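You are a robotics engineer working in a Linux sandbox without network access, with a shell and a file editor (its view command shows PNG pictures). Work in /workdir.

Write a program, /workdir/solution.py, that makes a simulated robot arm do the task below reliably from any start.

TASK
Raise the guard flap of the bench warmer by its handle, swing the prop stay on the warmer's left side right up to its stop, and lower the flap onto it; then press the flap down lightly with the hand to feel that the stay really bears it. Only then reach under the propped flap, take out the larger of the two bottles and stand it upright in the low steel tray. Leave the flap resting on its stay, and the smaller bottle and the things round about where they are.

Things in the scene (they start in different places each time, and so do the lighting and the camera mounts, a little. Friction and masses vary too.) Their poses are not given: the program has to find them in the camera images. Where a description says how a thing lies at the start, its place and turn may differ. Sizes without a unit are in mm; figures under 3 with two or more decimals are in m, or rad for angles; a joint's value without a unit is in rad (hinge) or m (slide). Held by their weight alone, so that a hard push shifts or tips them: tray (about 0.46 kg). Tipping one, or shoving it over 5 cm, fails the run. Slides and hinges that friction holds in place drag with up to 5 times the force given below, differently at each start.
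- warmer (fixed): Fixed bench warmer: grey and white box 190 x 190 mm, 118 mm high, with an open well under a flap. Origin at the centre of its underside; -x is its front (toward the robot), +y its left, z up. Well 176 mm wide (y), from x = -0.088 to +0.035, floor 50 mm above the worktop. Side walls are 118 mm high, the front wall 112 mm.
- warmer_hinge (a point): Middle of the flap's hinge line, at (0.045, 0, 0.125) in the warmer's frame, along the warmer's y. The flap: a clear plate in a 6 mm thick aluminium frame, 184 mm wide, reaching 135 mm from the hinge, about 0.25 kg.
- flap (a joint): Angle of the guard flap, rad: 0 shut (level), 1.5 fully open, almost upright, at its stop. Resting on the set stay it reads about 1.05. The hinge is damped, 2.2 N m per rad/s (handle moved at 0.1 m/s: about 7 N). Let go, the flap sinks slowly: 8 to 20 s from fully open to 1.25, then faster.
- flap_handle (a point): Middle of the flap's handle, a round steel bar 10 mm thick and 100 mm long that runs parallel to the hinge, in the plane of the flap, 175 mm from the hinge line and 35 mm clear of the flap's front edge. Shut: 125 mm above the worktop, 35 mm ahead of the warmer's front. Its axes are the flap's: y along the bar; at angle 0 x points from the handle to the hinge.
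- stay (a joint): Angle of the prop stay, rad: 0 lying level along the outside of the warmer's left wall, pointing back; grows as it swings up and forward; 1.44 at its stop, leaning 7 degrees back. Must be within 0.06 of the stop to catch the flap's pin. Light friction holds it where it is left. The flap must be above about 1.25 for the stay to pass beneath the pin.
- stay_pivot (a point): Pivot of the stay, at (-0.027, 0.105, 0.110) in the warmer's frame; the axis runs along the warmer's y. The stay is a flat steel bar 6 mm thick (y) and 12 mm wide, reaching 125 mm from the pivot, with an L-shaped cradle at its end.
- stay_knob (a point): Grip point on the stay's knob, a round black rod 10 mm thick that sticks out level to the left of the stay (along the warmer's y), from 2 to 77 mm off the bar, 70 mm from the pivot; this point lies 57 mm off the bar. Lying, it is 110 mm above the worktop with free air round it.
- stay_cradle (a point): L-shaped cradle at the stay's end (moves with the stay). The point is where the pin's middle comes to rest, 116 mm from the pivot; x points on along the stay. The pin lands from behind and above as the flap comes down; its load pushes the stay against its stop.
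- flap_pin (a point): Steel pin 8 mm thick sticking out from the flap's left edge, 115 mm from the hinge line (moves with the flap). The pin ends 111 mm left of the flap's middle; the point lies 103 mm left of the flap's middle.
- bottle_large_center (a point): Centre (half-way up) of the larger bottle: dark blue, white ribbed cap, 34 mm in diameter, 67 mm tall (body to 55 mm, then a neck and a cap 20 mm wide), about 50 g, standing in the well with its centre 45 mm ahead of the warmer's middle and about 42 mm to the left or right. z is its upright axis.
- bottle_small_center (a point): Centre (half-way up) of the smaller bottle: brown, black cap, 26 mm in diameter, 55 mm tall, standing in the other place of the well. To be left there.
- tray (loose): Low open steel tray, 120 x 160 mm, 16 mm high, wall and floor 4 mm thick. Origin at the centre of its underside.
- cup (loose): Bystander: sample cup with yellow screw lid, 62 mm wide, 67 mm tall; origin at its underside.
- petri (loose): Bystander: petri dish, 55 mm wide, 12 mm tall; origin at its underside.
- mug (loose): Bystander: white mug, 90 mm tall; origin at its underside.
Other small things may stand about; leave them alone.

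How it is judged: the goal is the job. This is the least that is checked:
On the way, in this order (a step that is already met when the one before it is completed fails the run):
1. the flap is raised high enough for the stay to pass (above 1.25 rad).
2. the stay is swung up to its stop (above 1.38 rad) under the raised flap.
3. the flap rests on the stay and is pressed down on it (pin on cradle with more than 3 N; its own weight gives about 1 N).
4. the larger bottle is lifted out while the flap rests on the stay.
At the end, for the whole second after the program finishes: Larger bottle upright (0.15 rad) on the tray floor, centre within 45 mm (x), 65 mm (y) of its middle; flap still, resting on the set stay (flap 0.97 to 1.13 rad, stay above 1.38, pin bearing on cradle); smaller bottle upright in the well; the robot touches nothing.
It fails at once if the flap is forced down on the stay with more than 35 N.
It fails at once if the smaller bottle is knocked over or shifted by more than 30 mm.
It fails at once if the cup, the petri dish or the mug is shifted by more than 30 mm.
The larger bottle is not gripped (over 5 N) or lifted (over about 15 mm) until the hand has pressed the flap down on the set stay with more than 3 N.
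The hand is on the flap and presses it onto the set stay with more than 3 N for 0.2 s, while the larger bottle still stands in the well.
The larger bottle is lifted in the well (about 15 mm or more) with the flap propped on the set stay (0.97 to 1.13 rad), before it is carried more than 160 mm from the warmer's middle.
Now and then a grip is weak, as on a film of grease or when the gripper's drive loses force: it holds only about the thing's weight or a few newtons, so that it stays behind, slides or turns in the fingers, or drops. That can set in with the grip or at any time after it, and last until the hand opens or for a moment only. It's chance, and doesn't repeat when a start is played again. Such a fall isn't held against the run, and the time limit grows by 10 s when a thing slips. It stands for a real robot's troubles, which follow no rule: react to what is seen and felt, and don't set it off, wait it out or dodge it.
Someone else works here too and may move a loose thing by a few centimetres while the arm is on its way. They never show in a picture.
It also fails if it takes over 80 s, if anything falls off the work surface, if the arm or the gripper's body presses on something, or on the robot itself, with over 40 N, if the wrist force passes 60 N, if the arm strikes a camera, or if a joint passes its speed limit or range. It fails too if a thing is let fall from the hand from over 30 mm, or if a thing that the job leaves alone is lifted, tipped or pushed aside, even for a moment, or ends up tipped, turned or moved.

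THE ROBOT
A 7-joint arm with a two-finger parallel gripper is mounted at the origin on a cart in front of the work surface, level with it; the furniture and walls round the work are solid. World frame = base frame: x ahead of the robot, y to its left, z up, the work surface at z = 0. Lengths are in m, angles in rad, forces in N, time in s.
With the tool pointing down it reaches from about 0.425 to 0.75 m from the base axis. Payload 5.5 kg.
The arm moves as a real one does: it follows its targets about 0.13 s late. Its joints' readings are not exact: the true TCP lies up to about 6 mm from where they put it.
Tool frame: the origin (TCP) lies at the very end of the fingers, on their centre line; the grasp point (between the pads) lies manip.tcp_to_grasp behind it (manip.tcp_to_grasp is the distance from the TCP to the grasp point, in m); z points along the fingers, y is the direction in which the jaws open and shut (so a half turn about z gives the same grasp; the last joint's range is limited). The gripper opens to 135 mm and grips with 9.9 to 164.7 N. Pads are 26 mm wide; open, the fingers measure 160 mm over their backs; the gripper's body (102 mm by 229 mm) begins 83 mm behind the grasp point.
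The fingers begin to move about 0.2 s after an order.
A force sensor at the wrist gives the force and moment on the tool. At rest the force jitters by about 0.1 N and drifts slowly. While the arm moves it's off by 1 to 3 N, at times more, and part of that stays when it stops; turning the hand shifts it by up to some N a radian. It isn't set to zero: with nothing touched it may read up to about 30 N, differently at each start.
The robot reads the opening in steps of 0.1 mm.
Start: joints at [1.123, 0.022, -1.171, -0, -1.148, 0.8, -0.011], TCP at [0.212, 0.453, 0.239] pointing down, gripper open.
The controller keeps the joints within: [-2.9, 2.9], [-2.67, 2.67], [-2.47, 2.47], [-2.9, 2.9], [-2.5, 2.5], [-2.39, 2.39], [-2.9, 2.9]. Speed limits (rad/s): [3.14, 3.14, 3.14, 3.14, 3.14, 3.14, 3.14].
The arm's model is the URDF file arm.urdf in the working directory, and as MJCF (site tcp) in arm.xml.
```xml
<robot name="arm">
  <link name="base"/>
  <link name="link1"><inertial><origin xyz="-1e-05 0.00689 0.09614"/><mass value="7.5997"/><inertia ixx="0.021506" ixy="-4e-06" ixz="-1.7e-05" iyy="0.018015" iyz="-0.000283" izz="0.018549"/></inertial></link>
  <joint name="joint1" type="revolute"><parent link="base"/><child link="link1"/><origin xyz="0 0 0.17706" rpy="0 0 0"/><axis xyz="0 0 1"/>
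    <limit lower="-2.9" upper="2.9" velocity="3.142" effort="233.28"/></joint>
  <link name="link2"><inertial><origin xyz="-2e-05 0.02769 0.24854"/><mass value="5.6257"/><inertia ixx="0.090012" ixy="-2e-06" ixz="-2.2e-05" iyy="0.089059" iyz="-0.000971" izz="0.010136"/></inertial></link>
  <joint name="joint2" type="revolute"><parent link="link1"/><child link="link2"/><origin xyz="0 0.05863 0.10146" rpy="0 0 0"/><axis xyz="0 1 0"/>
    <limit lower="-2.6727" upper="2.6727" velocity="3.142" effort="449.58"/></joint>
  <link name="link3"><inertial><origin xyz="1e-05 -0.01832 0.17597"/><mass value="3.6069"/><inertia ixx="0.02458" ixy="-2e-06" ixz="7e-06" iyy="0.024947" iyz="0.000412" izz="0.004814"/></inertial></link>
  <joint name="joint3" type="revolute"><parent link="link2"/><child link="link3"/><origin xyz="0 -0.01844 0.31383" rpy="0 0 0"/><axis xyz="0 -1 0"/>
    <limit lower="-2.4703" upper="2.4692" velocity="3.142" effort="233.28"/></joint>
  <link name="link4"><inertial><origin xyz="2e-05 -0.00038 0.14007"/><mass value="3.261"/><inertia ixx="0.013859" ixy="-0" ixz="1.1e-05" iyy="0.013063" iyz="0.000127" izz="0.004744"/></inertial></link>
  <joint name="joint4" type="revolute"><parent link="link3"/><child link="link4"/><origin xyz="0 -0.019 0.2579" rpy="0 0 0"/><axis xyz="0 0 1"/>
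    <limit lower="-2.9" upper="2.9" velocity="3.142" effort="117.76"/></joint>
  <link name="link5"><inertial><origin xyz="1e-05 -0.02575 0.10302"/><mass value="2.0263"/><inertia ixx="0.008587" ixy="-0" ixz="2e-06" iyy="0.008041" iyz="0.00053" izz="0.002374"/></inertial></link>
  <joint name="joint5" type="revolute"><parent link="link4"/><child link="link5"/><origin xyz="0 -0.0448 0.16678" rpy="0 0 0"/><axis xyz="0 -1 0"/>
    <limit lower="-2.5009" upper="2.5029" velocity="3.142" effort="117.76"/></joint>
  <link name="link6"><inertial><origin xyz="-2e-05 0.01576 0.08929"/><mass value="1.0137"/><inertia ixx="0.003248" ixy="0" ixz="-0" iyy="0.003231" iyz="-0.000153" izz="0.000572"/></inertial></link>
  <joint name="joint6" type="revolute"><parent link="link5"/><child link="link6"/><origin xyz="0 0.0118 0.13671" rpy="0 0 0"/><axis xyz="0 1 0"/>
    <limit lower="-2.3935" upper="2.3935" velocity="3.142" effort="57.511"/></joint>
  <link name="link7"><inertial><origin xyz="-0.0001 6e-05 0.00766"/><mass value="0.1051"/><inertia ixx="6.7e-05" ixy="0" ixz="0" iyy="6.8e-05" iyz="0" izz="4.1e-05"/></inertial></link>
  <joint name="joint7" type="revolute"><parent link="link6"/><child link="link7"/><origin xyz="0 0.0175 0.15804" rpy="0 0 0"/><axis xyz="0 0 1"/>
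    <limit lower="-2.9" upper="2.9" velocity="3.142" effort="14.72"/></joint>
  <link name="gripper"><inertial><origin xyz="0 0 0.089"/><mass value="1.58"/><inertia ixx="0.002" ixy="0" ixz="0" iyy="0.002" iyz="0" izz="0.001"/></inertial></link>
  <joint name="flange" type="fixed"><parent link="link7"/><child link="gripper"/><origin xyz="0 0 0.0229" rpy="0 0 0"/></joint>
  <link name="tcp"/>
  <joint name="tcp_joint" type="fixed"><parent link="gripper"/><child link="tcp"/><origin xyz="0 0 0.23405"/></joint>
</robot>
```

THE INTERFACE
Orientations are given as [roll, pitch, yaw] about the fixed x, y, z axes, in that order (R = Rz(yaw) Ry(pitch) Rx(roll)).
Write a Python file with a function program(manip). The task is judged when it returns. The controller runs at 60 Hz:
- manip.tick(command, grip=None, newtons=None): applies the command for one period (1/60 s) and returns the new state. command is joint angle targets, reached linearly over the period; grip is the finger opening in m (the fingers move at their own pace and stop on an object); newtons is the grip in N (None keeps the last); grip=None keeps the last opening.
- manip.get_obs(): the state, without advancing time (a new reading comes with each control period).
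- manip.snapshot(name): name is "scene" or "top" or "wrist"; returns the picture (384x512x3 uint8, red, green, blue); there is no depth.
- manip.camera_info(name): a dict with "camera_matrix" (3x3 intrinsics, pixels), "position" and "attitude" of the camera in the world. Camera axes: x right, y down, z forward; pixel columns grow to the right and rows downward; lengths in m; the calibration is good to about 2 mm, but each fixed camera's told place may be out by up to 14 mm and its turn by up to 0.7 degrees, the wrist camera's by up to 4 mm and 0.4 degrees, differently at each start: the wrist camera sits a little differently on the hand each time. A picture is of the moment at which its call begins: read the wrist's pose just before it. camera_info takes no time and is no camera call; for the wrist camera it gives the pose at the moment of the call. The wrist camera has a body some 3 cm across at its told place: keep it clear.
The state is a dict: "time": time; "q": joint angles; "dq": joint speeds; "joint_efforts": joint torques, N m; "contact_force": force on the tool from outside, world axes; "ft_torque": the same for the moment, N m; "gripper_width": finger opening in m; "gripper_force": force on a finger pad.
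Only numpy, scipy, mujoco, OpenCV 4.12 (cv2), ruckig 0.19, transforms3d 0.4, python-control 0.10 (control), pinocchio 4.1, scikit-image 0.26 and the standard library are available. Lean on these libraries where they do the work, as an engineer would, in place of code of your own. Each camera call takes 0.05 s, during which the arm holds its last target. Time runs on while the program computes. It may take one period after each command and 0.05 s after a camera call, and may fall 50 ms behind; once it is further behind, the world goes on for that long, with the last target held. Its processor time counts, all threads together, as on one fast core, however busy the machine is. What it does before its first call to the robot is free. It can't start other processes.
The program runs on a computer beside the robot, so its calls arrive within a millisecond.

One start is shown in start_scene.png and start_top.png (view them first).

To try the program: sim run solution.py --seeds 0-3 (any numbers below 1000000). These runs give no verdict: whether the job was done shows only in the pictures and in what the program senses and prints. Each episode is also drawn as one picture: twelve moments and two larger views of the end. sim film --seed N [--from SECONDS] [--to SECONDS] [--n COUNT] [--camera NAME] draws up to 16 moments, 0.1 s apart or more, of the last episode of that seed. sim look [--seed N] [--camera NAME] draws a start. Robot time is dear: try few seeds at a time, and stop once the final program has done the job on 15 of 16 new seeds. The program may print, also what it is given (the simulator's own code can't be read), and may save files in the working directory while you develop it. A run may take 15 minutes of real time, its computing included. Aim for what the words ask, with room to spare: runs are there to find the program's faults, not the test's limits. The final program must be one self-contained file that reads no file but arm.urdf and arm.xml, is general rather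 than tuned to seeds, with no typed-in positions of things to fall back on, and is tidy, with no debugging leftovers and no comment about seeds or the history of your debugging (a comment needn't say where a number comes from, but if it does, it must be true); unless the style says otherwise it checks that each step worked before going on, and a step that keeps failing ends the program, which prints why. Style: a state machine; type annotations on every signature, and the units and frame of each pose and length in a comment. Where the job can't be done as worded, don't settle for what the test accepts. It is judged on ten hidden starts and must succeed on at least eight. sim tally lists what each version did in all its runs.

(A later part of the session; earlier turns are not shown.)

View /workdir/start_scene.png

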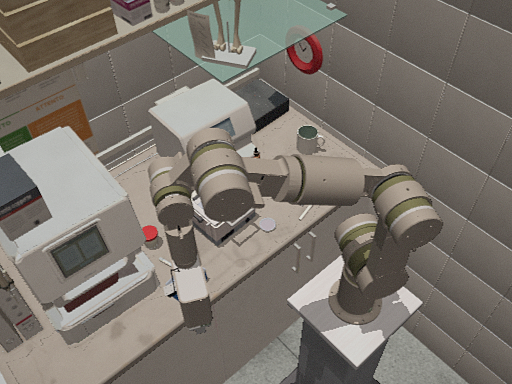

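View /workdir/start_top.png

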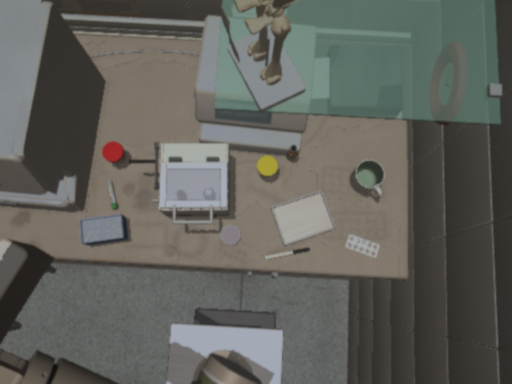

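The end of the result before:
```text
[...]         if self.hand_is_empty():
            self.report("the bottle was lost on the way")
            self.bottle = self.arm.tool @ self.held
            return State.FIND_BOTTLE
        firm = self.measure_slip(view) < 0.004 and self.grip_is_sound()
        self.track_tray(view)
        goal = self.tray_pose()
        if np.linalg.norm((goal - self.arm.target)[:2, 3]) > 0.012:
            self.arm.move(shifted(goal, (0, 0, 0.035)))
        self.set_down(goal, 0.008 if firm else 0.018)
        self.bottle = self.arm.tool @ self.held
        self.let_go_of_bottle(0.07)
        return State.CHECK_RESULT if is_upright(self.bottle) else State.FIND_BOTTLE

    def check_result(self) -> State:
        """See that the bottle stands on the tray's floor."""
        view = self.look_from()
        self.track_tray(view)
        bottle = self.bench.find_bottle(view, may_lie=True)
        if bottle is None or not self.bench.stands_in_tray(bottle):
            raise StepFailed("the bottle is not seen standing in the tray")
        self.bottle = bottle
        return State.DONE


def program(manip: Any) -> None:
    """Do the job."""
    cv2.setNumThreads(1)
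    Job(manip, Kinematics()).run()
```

```bash
cd /workdir && md5sum solution.py && sim run solution.py --seeds 20-23
```

```text
20272a470d714634bec44ebdfa400ec6  solution.py
seed 20: ran (44.58 s, 0.59 s of it while the program computed)
  peaks (forces smoothed over 0.04 s; joint_speed as a share of its limit): {'wrist_N': 21.52, 'joint_speed': 0.55}; upsets: ['tray was moved 26 mm at 38.1 s']
  printed:
    12.7 s: the flap is up against its stop, at 1.50 rad.
    19.1 s: the stay is up against its stop.
    28.4 s: the stay bears the flap at 1.05 rad, with 4.7 N on the handle.
    36.3 s: the bottle is lifted.
    43.2 s: done; the bottle stands in the tray, (3, -2) mm from its middle.
seed 21: ran (44.44 s, 0.56 s of it while the program computed)
  peaks (forces smoothed over 0.04 s; joint_speed as a share of its limit): {'wrist_N': 25.51, 'joint_speed': 0.56}
  printed:
    12.9 s: the flap is up against its stop, at 1.50 rad.
    19.2 s: the stay is up against its stop.
    27.9 s: the stay bears the flap at 1.05 rad, with 4.9 N on the handle.
    35.8 s: the bottle is lifted.
    43.1 s: done; the bottle stands in the tray, (-2, 3) mm from its middle.
seed 22: ran (43.58 s, 0.57 s of it while the program computed)
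  peaks (forces smoothed over 0.04 s; joint_speed as a share of its limit): {'wrist_N': 22.02, 'joint_speed': 0.55}
  printed:
    12.8 s: the flap is up against its stop, at 1.50 rad.
    19.0 s: the stay is up against its stop.
    27.9 s: the stay bears the flap at 1.05 rad, with 5.2 N on the handle.
    36.1 s: the bottle is lifted.
    42.2 s: done; the bottle stands in the tray, (-0, 1) mm from its middle.
seed 23: ran (43.99 s, 0.57 s of it while the program computed)
  peaks (forces smoothed over 0.04 s; joint_speed as a share of its limit): {'wrist_N': 24.54, 'joint_speed': 0.56}; upsets: ['tray was moved 27 mm at 37.0 s']
  printed:
    12.7 s: the flap is up against its stop, at 1.50 rad.
    19.0 s: the stay is up against its stop.
    27.7 s: the stay bears the flap at 1.05 rad, with 4.7 N on the handle.
    35.6 s: the bottle is lifted.
    42.6 s: done; the bottle stands in the tray, (-2, -3) mm from its middle.
seed 20 drawn, picture: /workdir/pics/film_32_20.png
seed 21 drawn, picture: /workdir/pics/film_32_21.png
seed 22 drawn, picture: /workdir/pics/film_32_22.png
seed 23 drawn, picture: /workdir/pics/film_32_23.png
4 run
```

View /workdir/pics/film_32_21.png

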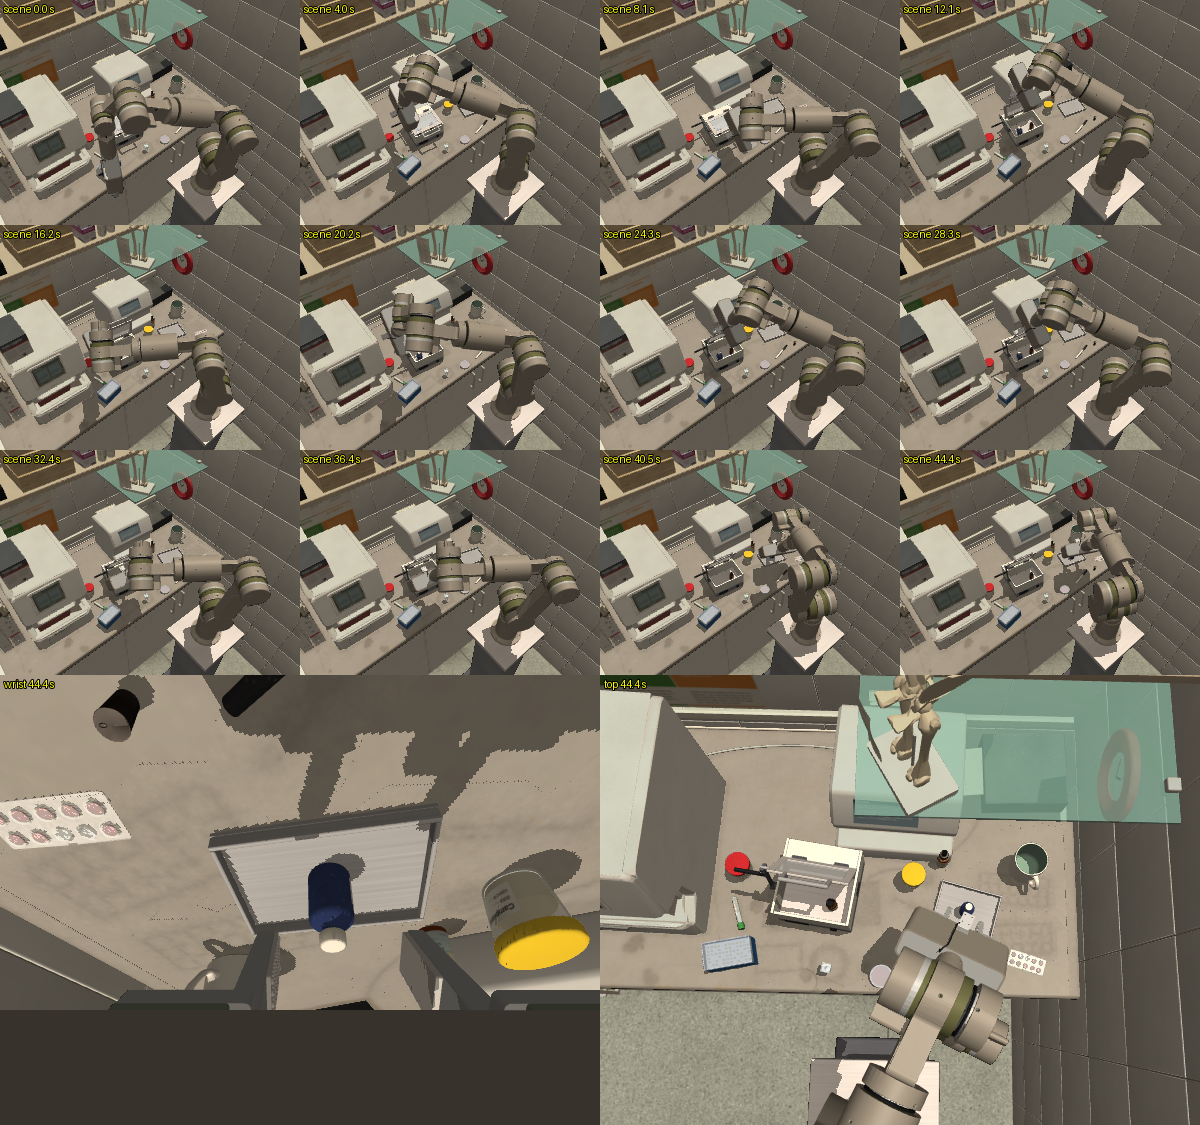

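```bash
cd /workdir && sim run solution.py --seeds 24-29
```

```text
seed 24: ran (43.61 s, 0.62 s of it while the program computed)
  peaks (forces smoothed over 0.04 s; joint_speed as a share of its limit): {'wrist_N': 21.91, 'joint_speed': 0.55}; upsets: ['tray was moved 35 mm at 37.4 s']
  printed:
    12.8 s: the flap is up against its stop, at 1.50 rad.
    19.1 s: the stay is up against its stop.
    27.8 s: the stay bears the flap at 1.05 rad, with 6.1 N on the handle.
    35.8 s: the bottle is lifted.
    42.3 s: done; the bottle stands in the tray, (-0, 0) mm from its middle.
seed 25: ran (43.97 s, 0.6 s of it while the program computed)
  peaks (forces smoothed over 0.04 s; joint_speed as a share of its limit): {'wrist_N': 20.14, 'joint_speed': 0.55}
  printed:
    12.8 s: the flap is up against its stop, at 1.50 rad.
    19.1 s: the stay is up against its stop.
    28.3 s: the stay bears the flap at 1.05 rad, with 4.6 N on the handle.
    36.4 s: the bottle is lifted.
    42.6 s: done; the bottle stands in the tray, (-1, 1) mm from its middle.
seed 26: ran (45.58 s, 0.72 s of it while the program computed)
  peaks (forces smoothed over 0.04 s; joint_speed as a share of its limit): {'wrist_N': 22.9, 'joint_speed': 0.55}
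  printed:
    14.9 s: the flap is up against its stop, at 1.50 rad.
    21.1 s: the stay is up against its stop.
    30.2 s: the stay bears the flap at 1.05 rad, with 5.4 N on the handle.
    38.2 s: the bottle is lifted.
    44.2 s: done; the bottle stands in the tray, (-1, 0) mm from its middle.
seed 27: ran (43.96 s, 0.59 s of it while the program computed)
  peaks (forces smoothed over 0.04 s; joint_speed as a share of its limit): {'wrist_N': 24.03, 'joint_speed': 0.55}; upsets: ['tray was moved 32 mm at 32.1 s']
  printed:
    12.9 s: the flap is up against its stop, at 1.50 rad.
    19.3 s: the stay is up against its stop.
    28.4 s: the stay bears the flap at 1.05 rad, with 4.8 N on the handle.
    36.3 s: the bottle is lifted.
    42.6 s: done; the bottle stands in the tray, (-2, -0) mm from its middle.
seed 28: ran (43.99 s, 0.62 s of it while the program computed)
  peaks (forces smoothed over 0.04 s; joint_speed as a share of its limit): {'wrist_N': 25.47, 'joint_speed': 0.56}
  printed:
    13.0 s: the flap is up against its stop, at 1.50 rad.
    19.5 s: the stay is up against its stop.
    27.9 s: the stay bears the flap at 1.06 rad, with 4.7 N on the handle.
    35.7 s: the bottle is lifted.
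    42.6 s: done; the bottle stands in the tray, (-2, 1) mm from its middle.
seed 29: ran (43.75 s, 0.58 s of it while the program computed)
  peaks (forces smoothed over 0.04 s; joint_speed as a share of its limit): {'wrist_N': 24.36, 'joint_speed': 0.55}
  printed:
    12.7 s: the flap is up against its stop, at 1.50 rad.
    18.8 s: the stay is up against its stop.
    27.8 s: the stay bears the flap at 1.05 rad, with 4.5 N on the handle.
    35.7 s: the bottle is lifted.
    42.4 s: done; the bottle stands in the tray, (-0, -2) mm from its middle.
seed 24 drawn, picture: /workdir/pics/film_38_24.png
seed 25 drawn, picture: /workdir/pics/film_38_25.png
seed 26 drawn, picture: /workdir/pics/film_38_26.png
seed 27 drawn, picture: /workdir/pics/film_38_27.png
seed 28 drawn, picture: /workdir/pics/film_38_28.png
seed 29 drawn, picture: /workdir/pics/film_38_29.png
6 run
```

```bash
cd /workdir && sim run solution.py --seeds 30-35; sim tally | tail -4; md5sum solution.py; python - <<'E'
import cv2,glob,os,numpy as np
T=[]
for s in range(20,36):
    im=cv2.imread(max(glob.glob(f'pics/film_*_{s}.png'),key=os.path.getmtime))
    t=np.hstack([im[780:1020,190:450],im[780:1020,690:1080]]); cv2.putText(t,str(s),(4,20),0,.7,(0,255,255),2); T.append(t)
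for n in (0,1): cv2.imwrite(f'end{n}.png',np.vstack([np.hstack(T[8*n+i:8*n+i+2]) for i in range(0,8,2)]))
E
```

View /workdir/end0.png

View /workdir/end1.png

```text
seed 30: ran (43.73 s, 0.66 s of it while the program computed)
  peaks (forces smoothed over 0.04 s; joint_speed as a share of its limit): {'wrist_N': 20.73, 'joint_speed': 0.55}
  printed:
    12.8 s: the flap is up against its stop, at 1.50 rad.
    18.8 s: the stay is up against its stop.
    27.8 s: the stay bears the flap at 1.05 rad, with 5.4 N on the handle.
    35.8 s: the bottle is lifted.
    42.4 s: done; the bottle stands in the tray, (1, 1) mm from its middle.
seed 31: ran (43.93 s, 0.62 s of it while the program computed)
  peaks (forces smoothed over 0.04 s; joint_speed as a share of its limit): {'wrist_N': 21.28, 'joint_speed': 0.55}; upsets: ['tray was moved 18 mm at 37.7 s']
  printed:
    12.8 s: the flap is up against its stop, at 1.50 rad.
    19.0 s: the stay is up against its stop.
    27.9 s: the stay bears the flap at 1.05 rad, with 5.1 N on the handle.
    35.9 s: the bottle is lifted.
    42.6 s: done; the bottle stands in the tray, (-1, -1) mm from its middle.
seed 32: ran (45.69 s, 0.79 s of it while the program computed)
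  peaks (forces smoothed over 0.04 s; joint_speed as a share of its limit): {'wrist_N': 24.38, 'joint_speed': 0.55}
  printed:
    14.8 s: the flap is up against its stop, at 1.50 rad.
    21.0 s: the stay is up against its stop.
    29.9 s: the stay bears the flap at 1.05 rad, with 5.2 N on the handle.
    37.8 s: the bottle is lifted.
    44.3 s: done; the bottle stands in the tray, (3, 1) mm from its middle.
seed 33: ran (43.68 s, 0.68 s of it while the program computed)
  peaks (forces smoothed over 0.04 s; joint_speed as a share of its limit): {'wrist_N': 24.24, 'joint_speed': 0.55}; upsets: ['tray was moved 18 mm at 37.5 s']
  printed:
    12.9 s: the flap is up against its stop, at 1.50 rad.
    19.1 s: the stay is up against its stop.
    27.9 s: the stay bears the flap at 1.05 rad, with 5.0 N on the handle.
    35.9 s: the bottle is lifted.
    42.3 s: done; the bottle stands in the tray, (-1, -0) mm from its middle.
seed 34: ran (44.28 s, 0.63 s of it while the program computed)
  peaks (forces smoothed over 0.04 s; joint_speed as a share of its limit): {'wrist_N': 27.51, 'joint_speed': 0.55}
  printed:
    12.8 s: the flap is up against its stop, at 1.50 rad.
    19.3 s: the stay is up against its stop.
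    28.2 s: the stay bears the flap at 1.05 rad, with 4.7 N on the handle.
    36.4 s: the bottle is lifted.
    42.9 s: done; the bottle stands in the tray, (0, -1) mm from its middle.
seed 35: ran (45.1 s, 0.75 s of it while the program computed)
  peaks (forces smoothed over 0.04 s; joint_speed as a share of its limit): {'wrist_N': 26.28, 'joint_speed': 0.55}; upsets: ['tray was moved 22 mm at 1.9 s']
  printed:
    14.8 s: the flap is up against its stop, at 1.50 rad.
    21.2 s: the stay is up against its stop.
    30.0 s: the stay bears the flap at 1.05 rad, with 4.7 N on the handle.
    38.0 s: the bottle is lifted.
    43.8 s: done; the bottle stands in the tray, (-2, 1) mm from its middle.
seed 30 drawn, picture: /workdir/pics/film_44_30.png
seed 31 drawn, picture: /workdir/pics/film_44_31.png
seed 32 drawn, picture: /workdir/pics/film_44_32.png
seed 33 drawn, picture: /workdir/pics/film_44_33.png
seed 34 drawn, picture: /workdir/pics/film_44_34.png
seed 35 drawn, picture: /workdir/pics/film_44_35.png
6 run
version 10, fault.py: 3 runs, on seeds 13-15; peak wrist force 24 N, highest fall 53 mm, largest shift of a thing to be left alone 0 mm
version 11, fault.py: 2 runs, on seeds 16-17; peak wrist force 20 N, highest fall 24 mm, largest shift of a thing to be left alone 0 mm
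version 12, fault.py: 2 runs, on seeds 16,18; peak wrist force 21 N, highest fall 29 mm, largest shift of a thing to be left alone 5 mm
version 13, solution.py as it stands: 16 runs, on seeds 20-35; peak wrist force 28 N, highest fall 0 mm, largest shift of a thing to be left alone 0 mm
20272a470d714634bec44ebdfa400ec6  solution.py
```

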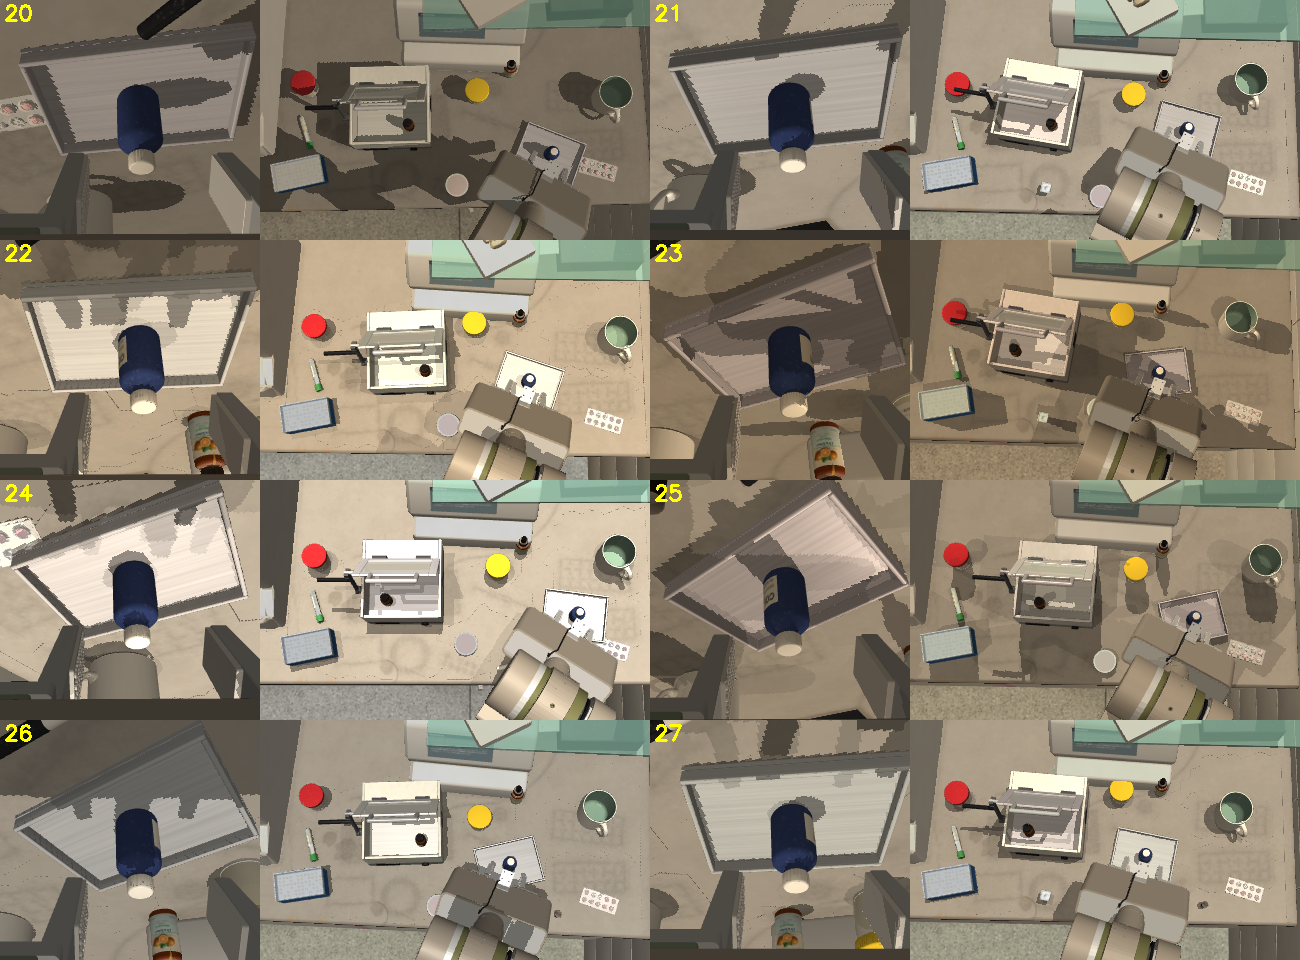

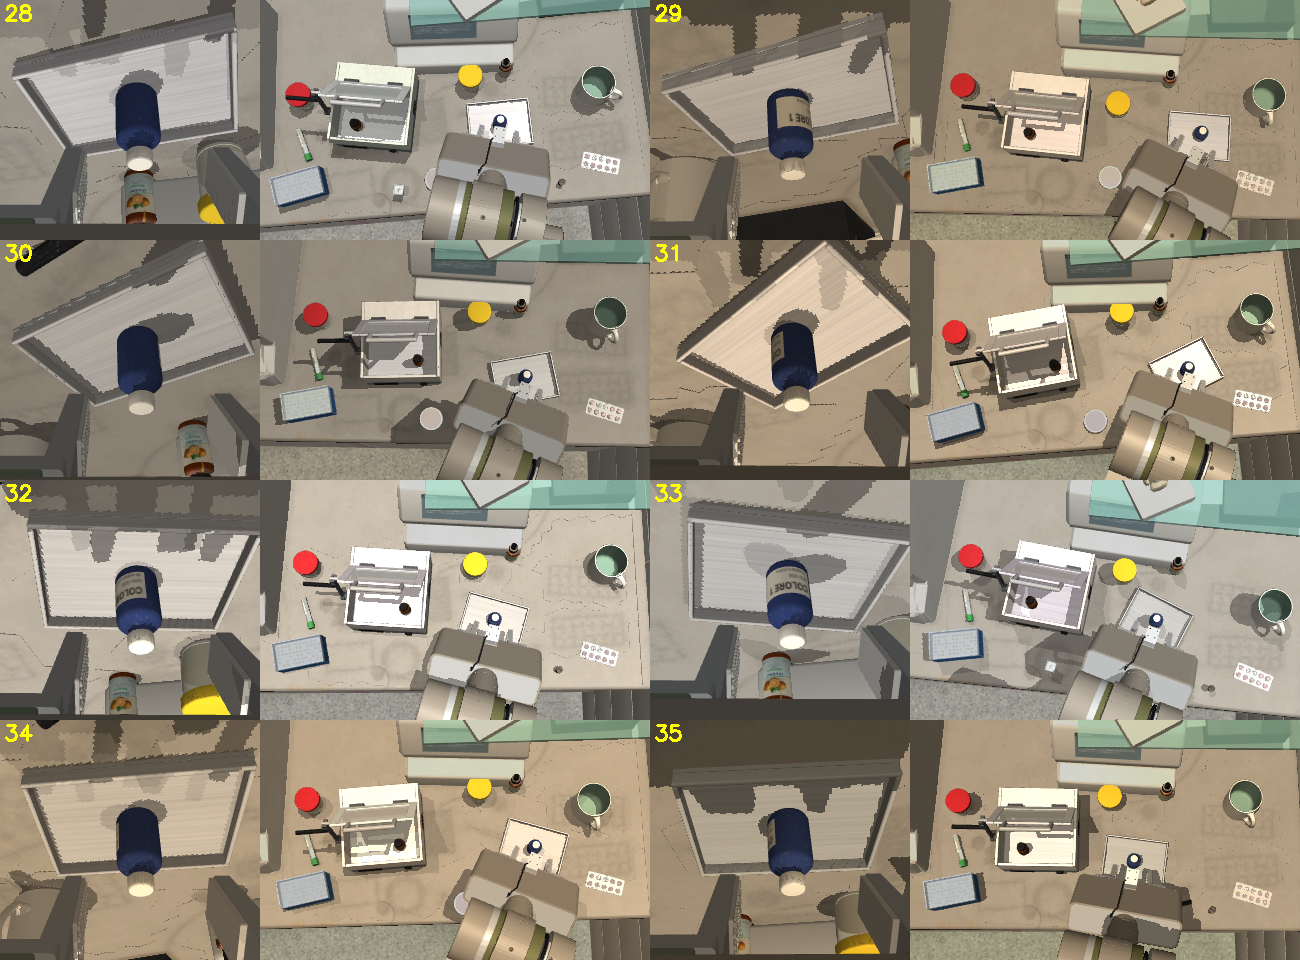

